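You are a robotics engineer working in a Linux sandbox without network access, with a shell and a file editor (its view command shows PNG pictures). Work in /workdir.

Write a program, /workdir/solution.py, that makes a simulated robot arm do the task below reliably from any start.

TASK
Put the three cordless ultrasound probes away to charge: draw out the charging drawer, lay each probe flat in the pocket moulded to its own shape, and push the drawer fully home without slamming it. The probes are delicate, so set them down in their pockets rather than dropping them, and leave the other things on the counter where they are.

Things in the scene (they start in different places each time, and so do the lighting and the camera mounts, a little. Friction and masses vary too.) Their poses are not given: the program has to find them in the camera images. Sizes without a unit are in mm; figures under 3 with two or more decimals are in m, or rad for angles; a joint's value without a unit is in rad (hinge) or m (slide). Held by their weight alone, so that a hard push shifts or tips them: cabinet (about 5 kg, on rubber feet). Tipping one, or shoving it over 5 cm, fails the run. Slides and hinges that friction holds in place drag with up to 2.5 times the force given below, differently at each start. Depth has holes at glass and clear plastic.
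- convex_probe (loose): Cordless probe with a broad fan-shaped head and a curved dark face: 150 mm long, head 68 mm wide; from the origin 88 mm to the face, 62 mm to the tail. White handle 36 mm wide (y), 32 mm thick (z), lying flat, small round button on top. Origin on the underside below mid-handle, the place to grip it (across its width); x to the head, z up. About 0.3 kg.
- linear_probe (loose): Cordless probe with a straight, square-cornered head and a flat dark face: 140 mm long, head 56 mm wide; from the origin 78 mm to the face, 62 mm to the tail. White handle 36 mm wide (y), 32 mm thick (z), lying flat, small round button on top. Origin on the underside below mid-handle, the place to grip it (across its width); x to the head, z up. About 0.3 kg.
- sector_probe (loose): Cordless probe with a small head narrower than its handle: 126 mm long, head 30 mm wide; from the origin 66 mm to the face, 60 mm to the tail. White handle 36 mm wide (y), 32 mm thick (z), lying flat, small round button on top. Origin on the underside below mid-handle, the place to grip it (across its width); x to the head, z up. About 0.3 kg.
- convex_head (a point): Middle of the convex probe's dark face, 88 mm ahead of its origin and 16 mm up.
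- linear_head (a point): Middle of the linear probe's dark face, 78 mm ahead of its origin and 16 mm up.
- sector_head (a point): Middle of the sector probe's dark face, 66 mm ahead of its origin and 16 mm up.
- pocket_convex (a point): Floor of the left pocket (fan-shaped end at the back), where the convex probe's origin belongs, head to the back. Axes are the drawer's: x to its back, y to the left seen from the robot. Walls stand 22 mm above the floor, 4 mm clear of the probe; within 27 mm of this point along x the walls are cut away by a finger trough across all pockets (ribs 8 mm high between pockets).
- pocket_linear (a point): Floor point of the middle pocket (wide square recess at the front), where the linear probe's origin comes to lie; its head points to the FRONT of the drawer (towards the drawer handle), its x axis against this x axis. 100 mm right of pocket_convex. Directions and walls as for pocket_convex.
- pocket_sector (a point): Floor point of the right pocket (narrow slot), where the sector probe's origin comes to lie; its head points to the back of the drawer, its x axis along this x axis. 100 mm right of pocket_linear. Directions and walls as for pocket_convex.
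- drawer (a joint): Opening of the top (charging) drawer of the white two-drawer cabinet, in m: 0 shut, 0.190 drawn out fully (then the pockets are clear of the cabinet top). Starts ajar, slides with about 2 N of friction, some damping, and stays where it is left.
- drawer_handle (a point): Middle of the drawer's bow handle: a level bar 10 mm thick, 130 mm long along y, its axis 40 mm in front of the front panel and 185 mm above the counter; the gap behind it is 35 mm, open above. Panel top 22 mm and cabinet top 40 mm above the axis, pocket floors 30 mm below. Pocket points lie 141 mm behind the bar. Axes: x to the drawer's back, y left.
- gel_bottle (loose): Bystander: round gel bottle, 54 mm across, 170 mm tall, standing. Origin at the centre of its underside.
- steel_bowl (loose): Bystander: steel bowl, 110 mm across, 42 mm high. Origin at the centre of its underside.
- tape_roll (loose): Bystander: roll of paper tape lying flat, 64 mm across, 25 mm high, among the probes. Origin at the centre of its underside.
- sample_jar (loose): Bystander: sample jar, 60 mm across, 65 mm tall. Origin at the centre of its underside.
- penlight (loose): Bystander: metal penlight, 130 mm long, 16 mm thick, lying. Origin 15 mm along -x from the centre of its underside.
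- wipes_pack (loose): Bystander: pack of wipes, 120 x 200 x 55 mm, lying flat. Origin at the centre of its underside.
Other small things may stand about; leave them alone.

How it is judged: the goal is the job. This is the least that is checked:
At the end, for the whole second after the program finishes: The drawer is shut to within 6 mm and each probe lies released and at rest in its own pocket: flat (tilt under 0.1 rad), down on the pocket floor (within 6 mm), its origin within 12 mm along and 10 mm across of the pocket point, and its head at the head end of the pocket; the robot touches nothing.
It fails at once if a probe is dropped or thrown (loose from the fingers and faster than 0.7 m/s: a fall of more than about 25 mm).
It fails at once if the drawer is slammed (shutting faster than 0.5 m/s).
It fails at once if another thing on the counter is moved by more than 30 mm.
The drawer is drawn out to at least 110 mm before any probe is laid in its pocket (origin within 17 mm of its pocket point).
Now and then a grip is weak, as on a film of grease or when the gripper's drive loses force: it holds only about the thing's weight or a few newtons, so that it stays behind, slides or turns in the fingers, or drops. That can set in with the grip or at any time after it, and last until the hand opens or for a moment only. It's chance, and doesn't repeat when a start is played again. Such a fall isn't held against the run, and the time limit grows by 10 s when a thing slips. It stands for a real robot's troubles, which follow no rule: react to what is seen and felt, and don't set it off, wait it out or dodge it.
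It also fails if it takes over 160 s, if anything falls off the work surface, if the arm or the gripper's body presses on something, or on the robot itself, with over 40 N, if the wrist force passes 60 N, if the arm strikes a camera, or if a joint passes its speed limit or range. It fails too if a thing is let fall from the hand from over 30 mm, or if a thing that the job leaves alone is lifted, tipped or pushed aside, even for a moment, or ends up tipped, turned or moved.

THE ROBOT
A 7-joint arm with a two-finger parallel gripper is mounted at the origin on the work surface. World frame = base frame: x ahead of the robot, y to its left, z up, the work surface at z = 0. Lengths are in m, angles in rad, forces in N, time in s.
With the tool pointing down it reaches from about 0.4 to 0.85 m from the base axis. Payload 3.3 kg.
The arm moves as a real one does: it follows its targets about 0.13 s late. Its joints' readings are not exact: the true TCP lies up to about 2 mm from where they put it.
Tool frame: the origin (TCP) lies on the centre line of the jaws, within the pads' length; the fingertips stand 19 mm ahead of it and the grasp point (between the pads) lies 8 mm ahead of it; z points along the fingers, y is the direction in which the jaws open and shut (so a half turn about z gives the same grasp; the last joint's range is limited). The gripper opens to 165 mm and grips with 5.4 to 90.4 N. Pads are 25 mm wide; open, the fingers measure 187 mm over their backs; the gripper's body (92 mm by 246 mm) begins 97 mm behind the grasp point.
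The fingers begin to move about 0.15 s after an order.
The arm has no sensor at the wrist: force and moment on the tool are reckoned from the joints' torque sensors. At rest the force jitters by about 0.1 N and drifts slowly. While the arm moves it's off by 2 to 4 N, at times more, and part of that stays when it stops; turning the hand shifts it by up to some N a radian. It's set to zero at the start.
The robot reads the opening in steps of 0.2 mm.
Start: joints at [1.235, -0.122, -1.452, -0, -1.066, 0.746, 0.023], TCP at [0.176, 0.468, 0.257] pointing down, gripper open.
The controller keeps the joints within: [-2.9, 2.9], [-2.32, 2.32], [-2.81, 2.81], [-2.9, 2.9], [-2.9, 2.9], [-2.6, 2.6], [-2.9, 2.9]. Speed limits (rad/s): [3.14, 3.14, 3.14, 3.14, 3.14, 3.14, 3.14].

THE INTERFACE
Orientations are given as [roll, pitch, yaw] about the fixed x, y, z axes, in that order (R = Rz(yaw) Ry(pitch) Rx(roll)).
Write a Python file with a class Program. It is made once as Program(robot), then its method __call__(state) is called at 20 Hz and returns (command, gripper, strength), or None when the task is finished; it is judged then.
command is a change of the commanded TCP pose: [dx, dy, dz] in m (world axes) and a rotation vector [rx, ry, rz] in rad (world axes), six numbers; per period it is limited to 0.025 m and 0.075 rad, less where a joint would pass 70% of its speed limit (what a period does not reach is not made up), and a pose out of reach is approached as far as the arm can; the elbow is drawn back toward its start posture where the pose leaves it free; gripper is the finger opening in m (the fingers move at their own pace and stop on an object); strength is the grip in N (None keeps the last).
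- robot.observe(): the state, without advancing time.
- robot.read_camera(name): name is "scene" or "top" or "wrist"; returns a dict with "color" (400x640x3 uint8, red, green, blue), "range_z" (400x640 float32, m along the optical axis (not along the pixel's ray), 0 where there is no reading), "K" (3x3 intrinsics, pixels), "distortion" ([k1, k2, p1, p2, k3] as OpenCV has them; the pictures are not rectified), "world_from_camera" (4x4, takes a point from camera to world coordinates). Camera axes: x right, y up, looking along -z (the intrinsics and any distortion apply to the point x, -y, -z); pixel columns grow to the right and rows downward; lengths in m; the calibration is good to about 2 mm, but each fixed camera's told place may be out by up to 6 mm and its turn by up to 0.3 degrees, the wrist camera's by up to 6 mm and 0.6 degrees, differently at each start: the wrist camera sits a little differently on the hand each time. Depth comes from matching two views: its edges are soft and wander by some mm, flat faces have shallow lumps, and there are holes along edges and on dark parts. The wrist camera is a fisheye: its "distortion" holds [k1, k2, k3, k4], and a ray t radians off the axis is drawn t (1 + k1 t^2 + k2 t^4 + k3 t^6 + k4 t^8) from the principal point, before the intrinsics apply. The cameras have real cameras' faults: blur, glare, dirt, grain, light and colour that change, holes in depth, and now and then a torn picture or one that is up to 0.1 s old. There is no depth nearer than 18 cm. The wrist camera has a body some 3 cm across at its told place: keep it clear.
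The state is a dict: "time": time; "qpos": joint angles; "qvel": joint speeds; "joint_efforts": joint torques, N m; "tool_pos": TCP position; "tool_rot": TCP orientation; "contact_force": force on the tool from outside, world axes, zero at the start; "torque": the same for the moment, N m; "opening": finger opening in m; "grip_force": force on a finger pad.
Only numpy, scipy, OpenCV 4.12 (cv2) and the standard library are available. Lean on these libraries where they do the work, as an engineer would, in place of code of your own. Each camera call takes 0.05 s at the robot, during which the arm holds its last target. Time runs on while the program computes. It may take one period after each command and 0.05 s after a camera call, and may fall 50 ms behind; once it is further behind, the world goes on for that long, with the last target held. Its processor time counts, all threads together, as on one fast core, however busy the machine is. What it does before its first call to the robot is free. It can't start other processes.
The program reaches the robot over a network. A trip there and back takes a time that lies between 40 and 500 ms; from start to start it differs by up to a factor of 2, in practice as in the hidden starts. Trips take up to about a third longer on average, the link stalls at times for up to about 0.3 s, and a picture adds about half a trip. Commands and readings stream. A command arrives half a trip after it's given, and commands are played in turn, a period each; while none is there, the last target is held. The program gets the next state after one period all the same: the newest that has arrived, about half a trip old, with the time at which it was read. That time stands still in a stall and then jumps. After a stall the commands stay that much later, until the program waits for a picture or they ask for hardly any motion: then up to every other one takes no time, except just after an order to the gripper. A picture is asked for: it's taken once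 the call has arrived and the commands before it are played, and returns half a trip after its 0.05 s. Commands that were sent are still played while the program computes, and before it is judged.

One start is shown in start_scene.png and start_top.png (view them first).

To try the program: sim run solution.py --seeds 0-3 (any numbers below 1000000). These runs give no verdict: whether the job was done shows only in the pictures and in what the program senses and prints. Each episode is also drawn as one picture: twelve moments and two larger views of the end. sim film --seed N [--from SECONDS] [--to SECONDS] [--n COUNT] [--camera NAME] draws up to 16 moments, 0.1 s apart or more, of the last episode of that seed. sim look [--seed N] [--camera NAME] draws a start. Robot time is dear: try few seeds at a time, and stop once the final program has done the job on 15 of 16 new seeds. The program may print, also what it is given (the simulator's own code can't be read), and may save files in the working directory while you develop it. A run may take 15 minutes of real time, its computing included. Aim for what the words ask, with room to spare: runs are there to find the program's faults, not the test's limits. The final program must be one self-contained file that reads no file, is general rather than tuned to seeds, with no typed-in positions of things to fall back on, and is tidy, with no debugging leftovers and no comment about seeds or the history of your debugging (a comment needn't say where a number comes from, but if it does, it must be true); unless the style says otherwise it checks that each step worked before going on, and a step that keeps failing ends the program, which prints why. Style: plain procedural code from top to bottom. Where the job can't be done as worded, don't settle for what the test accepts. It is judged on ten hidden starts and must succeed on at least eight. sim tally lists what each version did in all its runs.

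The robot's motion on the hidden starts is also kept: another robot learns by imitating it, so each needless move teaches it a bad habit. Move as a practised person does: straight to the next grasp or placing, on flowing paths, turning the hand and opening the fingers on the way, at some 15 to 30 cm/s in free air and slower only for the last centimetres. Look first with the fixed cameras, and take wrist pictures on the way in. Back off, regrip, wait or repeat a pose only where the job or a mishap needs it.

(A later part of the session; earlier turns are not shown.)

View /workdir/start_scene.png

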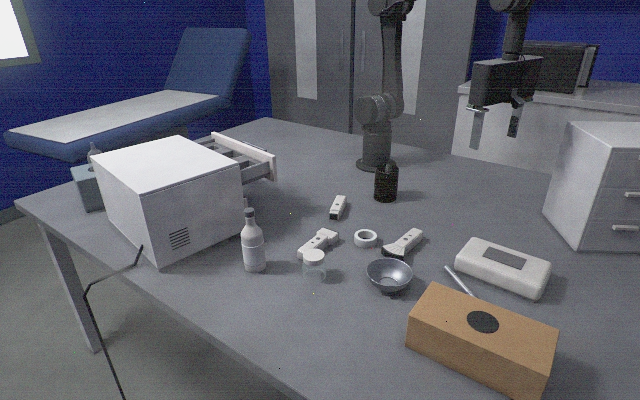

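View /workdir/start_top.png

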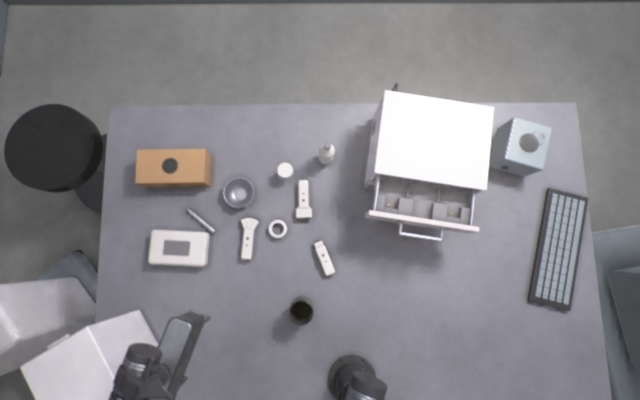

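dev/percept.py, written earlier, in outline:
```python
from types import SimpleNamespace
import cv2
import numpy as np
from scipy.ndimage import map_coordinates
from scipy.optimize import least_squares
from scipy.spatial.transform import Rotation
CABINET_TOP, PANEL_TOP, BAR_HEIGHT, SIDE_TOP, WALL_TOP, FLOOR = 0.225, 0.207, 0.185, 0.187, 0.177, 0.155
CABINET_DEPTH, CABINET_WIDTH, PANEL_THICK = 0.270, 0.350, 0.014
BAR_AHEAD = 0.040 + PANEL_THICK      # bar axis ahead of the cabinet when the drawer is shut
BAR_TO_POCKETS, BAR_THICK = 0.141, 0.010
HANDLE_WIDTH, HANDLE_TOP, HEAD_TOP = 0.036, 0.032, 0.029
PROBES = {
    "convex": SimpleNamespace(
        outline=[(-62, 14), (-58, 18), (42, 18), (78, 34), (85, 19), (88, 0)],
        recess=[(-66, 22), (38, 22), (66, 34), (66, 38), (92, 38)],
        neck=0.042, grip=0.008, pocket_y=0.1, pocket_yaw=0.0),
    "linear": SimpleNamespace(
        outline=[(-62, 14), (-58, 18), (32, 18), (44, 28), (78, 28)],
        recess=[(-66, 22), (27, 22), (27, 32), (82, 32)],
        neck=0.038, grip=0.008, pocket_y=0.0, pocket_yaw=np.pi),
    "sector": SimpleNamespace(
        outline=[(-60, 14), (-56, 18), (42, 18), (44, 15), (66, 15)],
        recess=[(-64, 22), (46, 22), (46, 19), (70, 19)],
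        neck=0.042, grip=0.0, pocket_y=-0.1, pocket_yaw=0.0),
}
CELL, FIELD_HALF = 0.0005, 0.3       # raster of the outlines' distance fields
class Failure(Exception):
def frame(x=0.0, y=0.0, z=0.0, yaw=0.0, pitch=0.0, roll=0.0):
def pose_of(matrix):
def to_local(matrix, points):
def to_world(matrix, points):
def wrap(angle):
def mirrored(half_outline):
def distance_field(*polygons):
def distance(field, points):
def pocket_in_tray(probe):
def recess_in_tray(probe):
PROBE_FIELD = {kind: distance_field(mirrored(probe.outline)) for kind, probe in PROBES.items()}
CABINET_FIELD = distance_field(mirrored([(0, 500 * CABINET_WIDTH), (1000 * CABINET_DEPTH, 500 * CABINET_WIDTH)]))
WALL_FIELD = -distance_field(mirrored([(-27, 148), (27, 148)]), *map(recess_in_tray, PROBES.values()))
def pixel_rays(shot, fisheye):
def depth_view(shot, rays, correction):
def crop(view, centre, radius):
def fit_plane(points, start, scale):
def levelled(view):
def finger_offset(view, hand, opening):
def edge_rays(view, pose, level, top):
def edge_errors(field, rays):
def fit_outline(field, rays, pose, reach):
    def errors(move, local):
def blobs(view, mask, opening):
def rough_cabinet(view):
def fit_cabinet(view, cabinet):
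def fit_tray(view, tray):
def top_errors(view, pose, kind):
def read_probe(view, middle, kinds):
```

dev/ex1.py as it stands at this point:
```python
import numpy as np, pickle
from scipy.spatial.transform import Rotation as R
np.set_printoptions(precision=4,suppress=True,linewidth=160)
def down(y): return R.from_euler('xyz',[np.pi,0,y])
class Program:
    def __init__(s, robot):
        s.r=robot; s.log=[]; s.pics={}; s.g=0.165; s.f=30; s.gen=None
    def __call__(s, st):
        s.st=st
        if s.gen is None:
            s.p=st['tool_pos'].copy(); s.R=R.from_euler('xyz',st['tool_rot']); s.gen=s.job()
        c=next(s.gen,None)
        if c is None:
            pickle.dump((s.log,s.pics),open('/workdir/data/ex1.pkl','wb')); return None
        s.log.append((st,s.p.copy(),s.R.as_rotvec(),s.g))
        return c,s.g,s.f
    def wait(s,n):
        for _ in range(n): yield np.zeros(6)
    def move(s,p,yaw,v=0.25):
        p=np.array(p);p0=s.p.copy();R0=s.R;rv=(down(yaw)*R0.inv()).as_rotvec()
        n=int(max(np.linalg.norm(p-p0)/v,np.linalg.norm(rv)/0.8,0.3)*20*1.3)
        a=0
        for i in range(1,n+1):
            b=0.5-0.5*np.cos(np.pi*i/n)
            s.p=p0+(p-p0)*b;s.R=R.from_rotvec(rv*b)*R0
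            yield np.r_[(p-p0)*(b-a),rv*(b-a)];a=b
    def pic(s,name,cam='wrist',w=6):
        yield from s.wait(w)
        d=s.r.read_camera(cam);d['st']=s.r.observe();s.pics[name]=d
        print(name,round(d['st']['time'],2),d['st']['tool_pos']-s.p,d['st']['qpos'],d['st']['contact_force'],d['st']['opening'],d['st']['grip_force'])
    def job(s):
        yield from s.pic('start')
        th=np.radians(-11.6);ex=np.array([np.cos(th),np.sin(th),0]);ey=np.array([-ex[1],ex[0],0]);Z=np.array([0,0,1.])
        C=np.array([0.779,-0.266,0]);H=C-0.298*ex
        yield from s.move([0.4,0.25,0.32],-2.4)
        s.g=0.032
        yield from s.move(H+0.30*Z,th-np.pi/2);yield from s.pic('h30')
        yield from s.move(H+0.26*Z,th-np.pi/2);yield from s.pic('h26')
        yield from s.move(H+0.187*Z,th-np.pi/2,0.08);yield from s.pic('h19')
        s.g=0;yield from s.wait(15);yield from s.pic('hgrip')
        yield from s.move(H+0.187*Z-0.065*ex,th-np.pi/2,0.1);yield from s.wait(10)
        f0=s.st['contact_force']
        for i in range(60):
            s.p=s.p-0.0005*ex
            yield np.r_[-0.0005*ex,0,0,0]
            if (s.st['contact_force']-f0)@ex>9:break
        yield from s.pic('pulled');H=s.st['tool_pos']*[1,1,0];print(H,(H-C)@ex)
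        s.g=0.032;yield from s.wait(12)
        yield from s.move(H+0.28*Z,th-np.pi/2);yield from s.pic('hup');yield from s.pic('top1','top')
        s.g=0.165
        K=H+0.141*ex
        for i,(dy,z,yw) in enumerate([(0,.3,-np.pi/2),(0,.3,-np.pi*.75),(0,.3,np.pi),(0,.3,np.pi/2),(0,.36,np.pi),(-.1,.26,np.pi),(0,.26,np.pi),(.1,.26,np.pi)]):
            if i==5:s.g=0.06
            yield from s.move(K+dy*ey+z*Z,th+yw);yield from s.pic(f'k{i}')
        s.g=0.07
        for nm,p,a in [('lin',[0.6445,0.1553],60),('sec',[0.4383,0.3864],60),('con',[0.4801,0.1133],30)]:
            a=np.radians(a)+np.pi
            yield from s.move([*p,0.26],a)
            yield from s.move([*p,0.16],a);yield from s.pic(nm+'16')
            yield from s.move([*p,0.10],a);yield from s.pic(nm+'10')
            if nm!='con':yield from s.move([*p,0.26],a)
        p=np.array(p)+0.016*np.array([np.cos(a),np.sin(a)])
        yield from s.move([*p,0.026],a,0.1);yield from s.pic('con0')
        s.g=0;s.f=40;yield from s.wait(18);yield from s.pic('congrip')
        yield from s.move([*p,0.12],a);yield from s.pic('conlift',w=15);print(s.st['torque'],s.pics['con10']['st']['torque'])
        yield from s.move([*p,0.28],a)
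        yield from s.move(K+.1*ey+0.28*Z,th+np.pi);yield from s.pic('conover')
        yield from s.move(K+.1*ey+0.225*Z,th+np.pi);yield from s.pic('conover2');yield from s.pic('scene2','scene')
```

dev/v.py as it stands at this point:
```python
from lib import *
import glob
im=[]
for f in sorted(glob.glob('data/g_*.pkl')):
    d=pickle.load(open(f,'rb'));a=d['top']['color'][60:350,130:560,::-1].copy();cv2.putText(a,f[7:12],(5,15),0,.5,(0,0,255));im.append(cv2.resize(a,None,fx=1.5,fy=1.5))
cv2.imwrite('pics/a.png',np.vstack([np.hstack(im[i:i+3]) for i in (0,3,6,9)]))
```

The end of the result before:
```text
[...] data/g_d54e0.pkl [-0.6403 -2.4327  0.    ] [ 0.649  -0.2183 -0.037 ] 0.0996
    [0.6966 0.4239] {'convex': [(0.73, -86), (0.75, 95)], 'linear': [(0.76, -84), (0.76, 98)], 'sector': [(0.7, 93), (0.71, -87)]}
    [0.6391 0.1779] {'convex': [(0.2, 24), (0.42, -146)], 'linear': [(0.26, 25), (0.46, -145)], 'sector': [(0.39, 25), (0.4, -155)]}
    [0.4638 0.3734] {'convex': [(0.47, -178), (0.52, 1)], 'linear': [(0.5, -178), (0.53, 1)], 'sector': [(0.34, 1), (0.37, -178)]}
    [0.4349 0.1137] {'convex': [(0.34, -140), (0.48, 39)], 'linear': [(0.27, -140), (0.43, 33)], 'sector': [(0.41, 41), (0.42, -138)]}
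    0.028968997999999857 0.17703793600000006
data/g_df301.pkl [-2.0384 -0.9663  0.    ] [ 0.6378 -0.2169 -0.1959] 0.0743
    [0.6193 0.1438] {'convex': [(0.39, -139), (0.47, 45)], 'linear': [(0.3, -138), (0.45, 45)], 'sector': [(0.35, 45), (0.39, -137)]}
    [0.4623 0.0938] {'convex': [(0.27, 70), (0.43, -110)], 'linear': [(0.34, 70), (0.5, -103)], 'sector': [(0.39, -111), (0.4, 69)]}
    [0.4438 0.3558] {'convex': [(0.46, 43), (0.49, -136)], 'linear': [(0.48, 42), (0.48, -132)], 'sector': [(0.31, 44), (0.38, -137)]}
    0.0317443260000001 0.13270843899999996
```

```bash
cd /workdir; cat > dev/t2.py <<'E'
import glob,pickle,time
from percept import *
np.set_printoptions(precision=4,suppress=True,linewidth=160)
log,pics=pickle.load(open('data/ex1.pkl','rb'))
def tool(st):
    T=np.eye(4);T[:3,:3]=Rotation.from_euler('xyz',st['tool_rot']).as_matrix();T[:3,3]=st['tool_pos'];return T@frame(pitch=np.pi)
p=pics['start'];rays=pixel_rays(p,True);told=p['world_from_camera']
cam=levelled(depth_view(p,rays,np.eye(4)));H=tool(p['st'])
off=finger_offset(depth_view(p,rays,np.linalg.inv(told)@cam),H,p['st']['opening']);print(off)
cam[:3,3]-=H[:3,:3]@off;C=np.linalg.inv(told)@cam
for n in ['k0','k1','k2','k3','k4']:print(finger_offset(depth_view(pics[n],rays,C),tool(pics[n]['st']),.165)*1000)
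cab0=frame(0.6529,-0.2457,0,-0.1949)
S=4000
def canvas(w,h):return np.zeros((h,w,3),np.uint8)
def px(im,P):return np.c_[im.shape[1]/2-P[:,1]*S,im.shape[0]/2-P[:,0]*S].astype(np.int32)
def draw(im,field,L,c):
    e=distance(field,L.reshape(-1,3)).reshape(-1,2);P=L[np.arange(len(L)),e.argmin(1)]
    for q in px(im,P):cv2.circle(im,tuple(map(int,q)),1,c,-1)
rng=np.random.default_rng(0)
A=canvas(1600,1000)
for n in ['h30','h26','h19','hgrip','pulled','hup','k0','k1','k2','k3','k4','k5','k6','k7','conover','conover2']:
    v=depth_view(pics[n],rays,C);t0=time.process_time()
    r=fit_cabinet(v,cab0);o=.19 if n not in ['h30','h26','h19','hgrip'] else .112
    t=fit_tray(v,cab0@frame(-o-BAR_AHEAD+BAR_TO_POCKETS))
    print(n,None if r is None else (pose_of(r[0])[[0,1,3]],round(r[1],4)),None if t is None else pose_of(t)[[0,1,3]], 'rel',None if t is None or r is None else pose_of(np.linalg.inv(r[0])@t)[[0,1,3]]+[r[1],0,0],'tcp',to_local(t,pics[n]['st']['tool_pos']),round(time.process_time()-t0,3))
    if n[0]=='k':
        draw(A,WALL_FIELD,to_local(t,edge_rays(v,t,.166,.173)),rng.integers(80,255,3).tolist())
        if r:draw(A,CABINET_FIELD,to_local(r[0],edge_rays(v,t,.213,.225))+[.103,0,0],(200,200,0))
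for pr in PROBES.values():cv2.polylines(A,[px(A,recess_in_tray(pr))],True,(255,255,255))
cv2.polylines(A,[px(A,mirrored([(-27,148),(27,148)])),px(A,mirrored([(103,175),(373,175)]))],True,(255,255,255))
S=5000
B={k:canvas(533,1000) for k in PROBES}
for n in ['start','h26','lin16','lin10','sec16','sec10','con16','con10','conlift']:
    v=depth_view(pics[n],rays,C)
    for k,m in [('linear',frame(.647,.159,0,1.0)),('sector',frame(.439,.387,0,1.03)),('convex',frame(.4767,.111,0,.56))]:
        r=read_probe(v,m,PROBES);s,pose=min(r[k],key=lambda t:t[0])
        print(n,k,pose_of(pose)[[0,1,3]],{k:np.round([a for a,_ in x],2).tolist() for k,x in r.items()})
        if s<.3 and n[:3] in('lin','sec','con'):draw(B[k],PROBE_FIELD[k],to_local(pose,edge_rays(v,pose,.016,.029)),rng.integers(80,255,3).tolist())
for k in B:cv2.polylines(B[k],[px(B[k],mirrored(PROBES[k].outline))],True,(255,255,255))
cv2.imwrite('pics/a.png',np.vstack([A[:,:1599],np.hstack(list(B.values()))]))
E
OMP_NUM_THREADS=1 python3 dev/t2.py
```

View /workdir/pics/a.png

```text
[-0.0005 -0.0038  0.    ]
[ 0.4996 -0.0489  0.    ]
[-0.0869 -0.2604  0.    ]
[0.1457 0.1424 0.    ]
[ 0.0405 -0.2161  0.    ]
[ 0.2636 -0.0068  0.    ]
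h30 (array([ 0.6486, -0.2457, -0.1958]), np.float64(0.1127)) [ 0.6243 -0.2396 -0.1918] rel [0.0876 0.0013 0.004 ] tcp [-0.1406  0.0063  0.3013] 0.017
h26 (array([ 0.6487, -0.2454, -0.1949]), np.float64(0.1133)) [ 0.6239 -0.2389 -0.1923] rel [0.0877 0.0017 0.0026] tcp [-0.1397  0.0057  0.2615] 0.017
h19 None [ 0.6239 -0.2388 -0.1915] rel None tcp [-0.1397  0.0058  0.1884] 0.014
hgrip None [ 0.6248 -0.2389 -0.1931] rel None tcp [-0.1418  0.0054  0.1882] 0.017
pulled None [ 0.5421 -0.2198 -0.1922] rel None tcp [-0.1422  0.0064  0.1883] 0.02
hup (array([ 0.6484, -0.2446, -0.1932]), np.float64(0.1969)) [ 0.5414 -0.2199 -0.1972] rel [ 0.0872  0.0037 -0.004 ] tcp [-0.1383  0.0033  0.281 ] 0.017
k0 (array([ 0.6436, -0.2438, -0.2024]), np.float64(0.1894)) [ 0.5403 -0.2214 -0.1985] rel [0.0838 0.0011 0.004 ] tcp [0.0039 0.0043 0.3014] 0.018
k1 (array([ 0.6416, -0.2432, -0.1944]), np.float64(0.1877)) [ 0.5391 -0.2202 -0.1946] rel [ 0.0827  0.0028 -0.0002] tcp [0.0059 0.0028 0.3014] 0.022
k2 (array([ 0.641 , -0.2425, -0.1953]), np.float64(0.1831)) [ 0.539  -0.2182 -0.1948] rel [0.0784 0.004  0.0005] tcp [0.0057 0.0013 0.3013] 0.024
k3 (array([ 0.6452, -0.2349, -0.1865]), np.float64(0.1899)) [ 0.5423 -0.2163 -0.1965] rel [ 0.0853 -0.0008 -0.01  ] tcp [ 0.003  -0.0012  0.3012] 0.02
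k4 (array([ 0.6408, -0.2422, -0.1954]), np.float64(0.1873)) [ 0.5389 -0.2187 -0.1983] rel [ 0.0828  0.0033 -0.0029] tcp [0.0059 0.0018 0.3613] 0.021
k5 None [ 0.5385 -0.2179 -0.1914] rel None tcp [ 0.0053 -0.0992  0.2615] 0.02
k6 None [ 0.5393 -0.2182 -0.1958] rel None tcp [0.0055 0.0013 0.2612] 0.017
k7 None [ 0.5399 -0.218  -0.1963] rel None tcp [0.0057 0.1007 0.2613] 0.021
conover (array([ 0.644 , -0.2346, -0.196 ]), np.float64(-0.0065)) [ 0.5399 -0.2186 -0.1937] rel [-0.1117 -0.0046  0.0023] tcp [0.0046 0.1015 0.2814] 0.021
conover2 None [ 0.5397 -0.2182 -0.1944] rel None tcp [0.0062 0.1011 0.2266] 0.024
start linear [ 0.6474  0.1745 -2.0753] {'convex': [0.36, 0.17], 'linear': [0.37, 0.12], 'sector': [0.2, 0.19]}
start sector [0.4309 0.389  1.0723] {'convex': [0.35, 0.33], 'linear': [0.35, 0.35], 'sector': [0.06, 0.19]}
start convex [0.4657 0.1041 0.56  ] {'convex': [1.0, 1.0], 'linear': [1.0, 1.0], 'sector': [1.0, 1.0]}
h26 linear [ 0.6456  0.1675 -2.0688] {'convex': [0.46, 0.12], 'linear': [0.37, 0.06], 'sector': [0.33, 0.27]}
h26 sector [0.4311 0.3823 1.107 ] {'convex': [0.07, 0.49], 'linear': [0.07, 0.47], 'sector': [0.07, 0.14]}
h26 convex [0.4608 0.1008 0.5157] {'convex': [0.1, 0.43], 'linear': [0.2, 0.49], 'sector': [0.28, 0.31]}
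lin16 linear [ 0.6477  0.1697 -2.0772] {'convex': [0.39, 0.17], 'linear': [0.32, 0.05], 'sector': [0.32, 0.2]}
lin16 sector [0.432  0.3836 1.078 ] {'convex': [0.31, 0.49], 'linear': [0.32, 0.46], 'sector': [0.11, 0.19]}
lin16 convex [0.4657 0.1041 0.56  ] {'convex': [1.0, 1.0], 'linear': [1.0, 1.0], 'sector': [1.0, 1.0]}
lin10 linear [ 0.6472  0.169  -2.0809] {'convex': [0.35, 0.16], 'linear': [0.31, 0.05], 'sector': [0.28, 0.19]}
lin10 sector [0.4327 0.3844 1.0856] {'convex': [0.31, 0.51], 'linear': [0.32, 0.48], 'sector': [0.11, 0.22]}
lin10 convex [0.4657 0.1041 0.56  ] {'convex': [1.0, 1.0], 'linear': [1.0, 1.0], 'sector': [1.0, 1.0]}
sec16 linear [ 0.6478  0.1723 -2.0865] {'convex': [0.33, 0.04], 'linear': [0.27, 0.04], 'sector': [0.1, 0.04]}
sec16 sector [0.4317 0.3864 1.0672] {'convex': [0.37, 0.31], 'linear': [0.38, 0.35], 'sector': [0.06, 0.24]}
sec16 convex [0.4657 0.1041 0.56  ] {'convex': [1.0, 1.0], 'linear': [1.0, 1.0], 'sector': [1.0, 1.0]}
sec10 linear [ 0.6481  0.172  -2.0669] {'convex': [0.26, 0.03], 'linear': [0.27, 0.03], 'sector': [0.12, 0.03]}
sec10 sector [0.4319 0.3862 1.0717] {'convex': [0.35, 0.33], 'linear': [0.4, 0.37], 'sector': [0.06, 0.26]}
sec10 convex [0.4657 0.1041 0.56  ] {'convex': [1.0, 1.0], 'linear': [1.0, 1.0], 'sector': [1.0, 1.0]}
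con16 linear [ 0.6455  0.1715 -2.0847] {'convex': [0.42, 0.11], 'linear': [0.36, 0.05], 'sector': [0.3, 0.24]}
con16 sector [0.4306 0.3851 1.0815] {'convex': [0.24, 0.42], 'linear': [0.27, 0.43], 'sector': [0.08, 0.18]}
con16 convex [0.4612 0.1055 0.5314] {'convex': [0.05, 0.36], 'linear': [0.17, 0.36], 'sector': [0.32, 0.37]}
con10 linear [ 0.6453  0.1719 -2.0819] {'convex': [0.42, 0.11], 'linear': [0.34, 0.03], 'sector': [0.31, 0.24]}
con10 sector [0.4304 0.3854 1.0902] {'convex': [0.25, 0.36], 'linear': [0.27, 0.47], 'sector': [0.09, 0.16]}
con10 convex [0.4607 0.1054 0.5397] {'convex': [0.05, 0.36], 'linear': [0.12, 0.34], 'sector': [0.28, 0.34]}
conlift linear [ 0.6452  0.1717 -2.085 ] {'convex': [0.43, 0.12], 'linear': [0.34, 0.04], 'sector': [0.31, 0.24]}
conlift sector [0.4306 0.3852 1.0667] {'convex': [0.24, 0.44], 'linear': [0.26, 0.45], 'sector': [0.09, 0.18]}
conlift convex [0.4657 0.1041 0.56  ] {'convex': [1.0, 1.0], 'linear': [1.0, 1.0], 'sector': [1.0, 1.0]}
```

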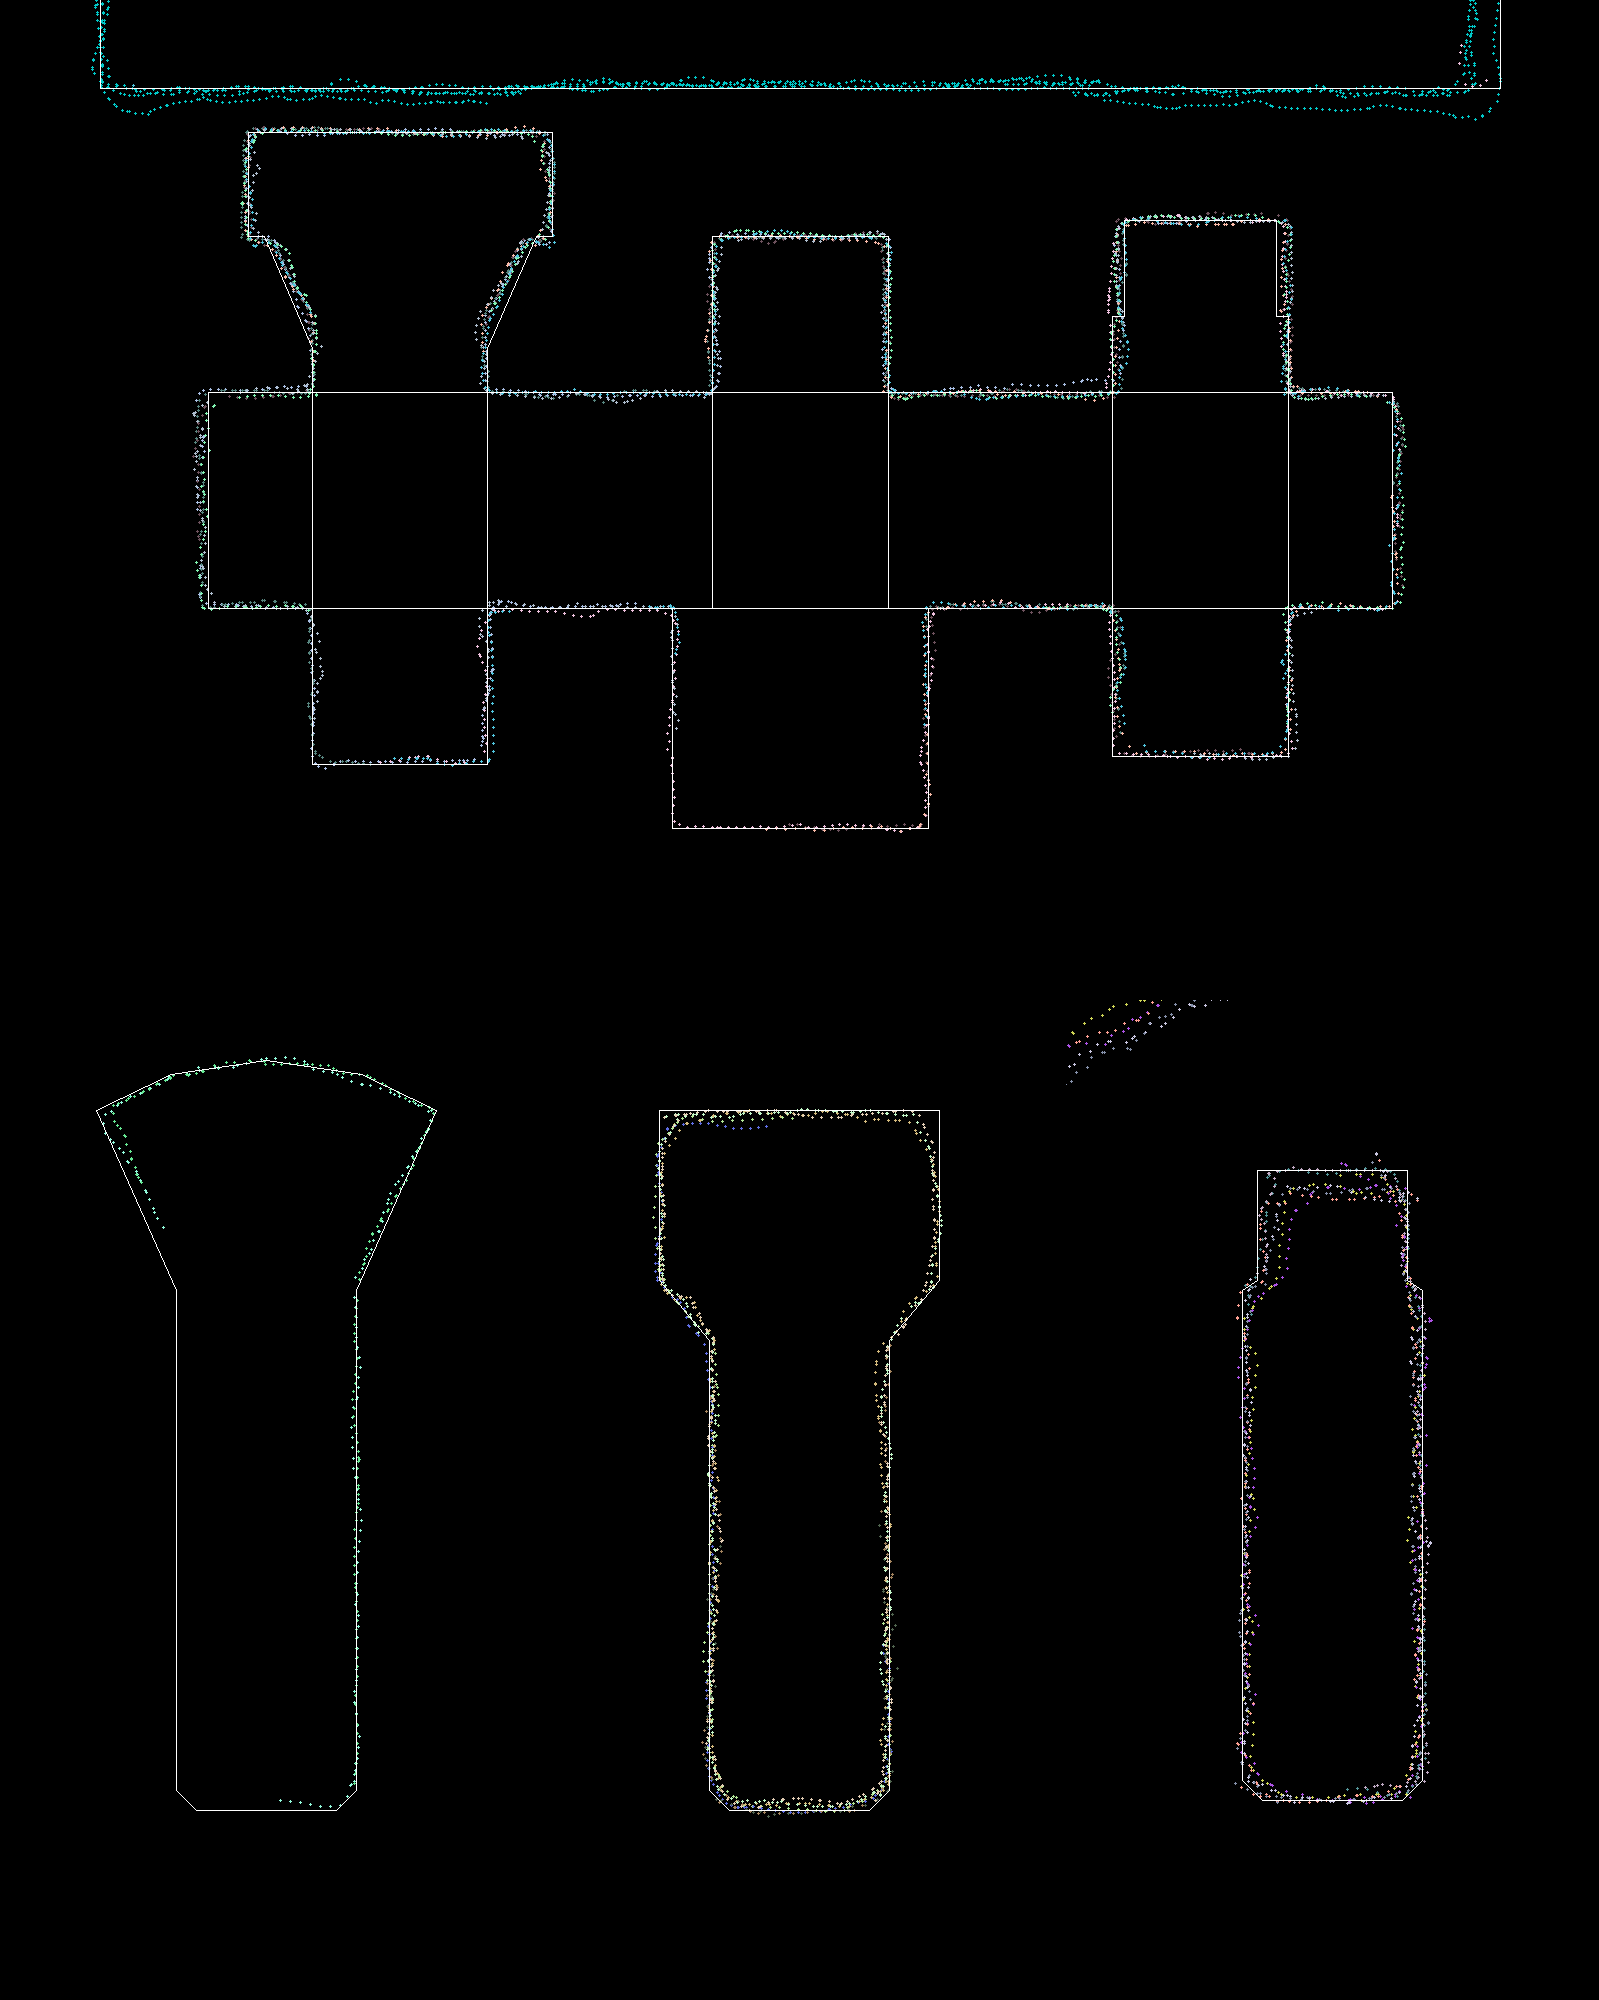

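```bash
cd /workdir; cat > dev/t3.py <<'E'
import glob,pickle,time
from percept import *
np.set_printoptions(precision=1,suppress=True,linewidth=160)
def tool(st):
    T=np.eye(4);T[:3,:3]=Rotation.from_euler('xyz',st['tool_rot']).as_matrix();T[:3,3]=st['tool_pos'];return T@frame(pitch=np.pi)
rays=None;A=[];ims=[]
for f in sorted(glob.glob('data/g*.pkl')):
    d=pickle.load(open(f,'rb'));p=d['wrist']
    if rays is None:rays=pixel_rays(p,True)
    v=depth_view(p,rays,np.eye(4));v=depth_view(p,rays,np.linalg.inv(v.camera)@levelled(v))
    P=to_local(tool(d['st']),v.points.reshape(-1,3));o=[]
    im=np.zeros((400,480,3),np.uint8)
    for s in (1,-1):
        F=P[(np.abs(P[:,0])<.03)&(np.abs(s*P[:,1]-.0826)<.02)&(np.abs(P[:,2])<.017)]
        y=np.percentile(s*F[:,1],30);e=F[(s*F[:,1]-y>.002)&(s*F[:,1]-y<.007)]
        o+=[len(F),1000*np.percentile(F[:,0],90),1000*np.median(e[:,0]),len(e),1000*y]
        for q in F:cv2.circle(im,(int(240-s*(100+(s*q[1]-.0826)*6000)),int(200-q[0]*6000)),1,(0,255,int(128+q[2]*7000)),-1)
    ims.append(im);A.append(o);print(f[5:12],np.array(o),finger_offset(v,tool(d['st']),.165)*1000)
print(np.mean(A,0))
cv2.imwrite('pics/a.png',np.hstack(ims[:4]))
E
python3 dev/t3.py
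```

View /workdir/pics/a.png

```text
g0.pkl [296.   12.9  13.2  32.   81.2 210.   13.8  13.9  35.   84. ] [ 2.8 -1.4  0. ]
g1.pkl [241.   10.5  10.4  41.   86.1 191.   11.1  11.1  43.   79.5] [-0.   3.3  0. ]
g2.pkl [271.    8.8   8.9  37.   82.2 216.    8.8   8.7  44.   83.8] [-2.2 -0.8  0. ]
g3.pkl [273.    9.1   9.3  36.   79.  208.   10.7  10.7  41.   86.5] [-0.3 -3.7  0. ]
g_047aa [261.   13.9  13.9  35.   81.7 194.   15.6  15.5  42.   83.6] [ 4.  -0.9  0. ]
g_05a3d [312.   11.5  11.7  36.   79.7 228.   12.   12.   44.   85.7] [ 1.3 -3.   0. ]
g_1064a [292.   12.5  12.6  38.   80.  212.   13.3  13.3  39.   85.3] [ 2.4 -2.6  0. ]
g_1db8c [286.   11.9  12.1  33.   80.4 227.   12.3  12.3  44.   85.5] [ 1.1 -2.6  0. ]
g_2117c [277.   15.1  15.3  38.   81.9 205.   14.8  14.8  34.   83.9] [ 4.5 -1.   0. ]
g_37544 [270.   17.3  17.3  34.   81.  195.   17.3  17.2  48.   85. ] [ 6.8 -2.   0. ]
g_389b6 [274.    9.    9.3  26.   85.7 176.    9.6   9.5  36.   80.8] [-1.5  2.4  0. ]
g_6f366 [282.   12.1  12.2  44.   84.9 214.   11.4  11.4  42.   80.8] [0.7 2.  0. ]
g_9ac4b [266.   12.5  12.6  32.   84.3 193.   14.1  13.8  47.   81.6] [2.3 1.4 0. ]
g_c8100 [138.   15.4  15.3  26.   87.8 217.   14.9  15.1  38.   78.6] [4.2 4.6 0. ]
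g_d54e0 [269.   10.3  10.6  34.   80.8 209.   10.5  10.4  49.   85.6] [-0.6 -2.4  0. ]
g_df301 [264.    8.1   8.1  41.   82.  190.    8.4   8.3  40.   83.9] [-2. -1.  0.]
[267.   11.9  12.1  35.2  82.4 205.3  12.4  12.4  41.6  83.4]
```

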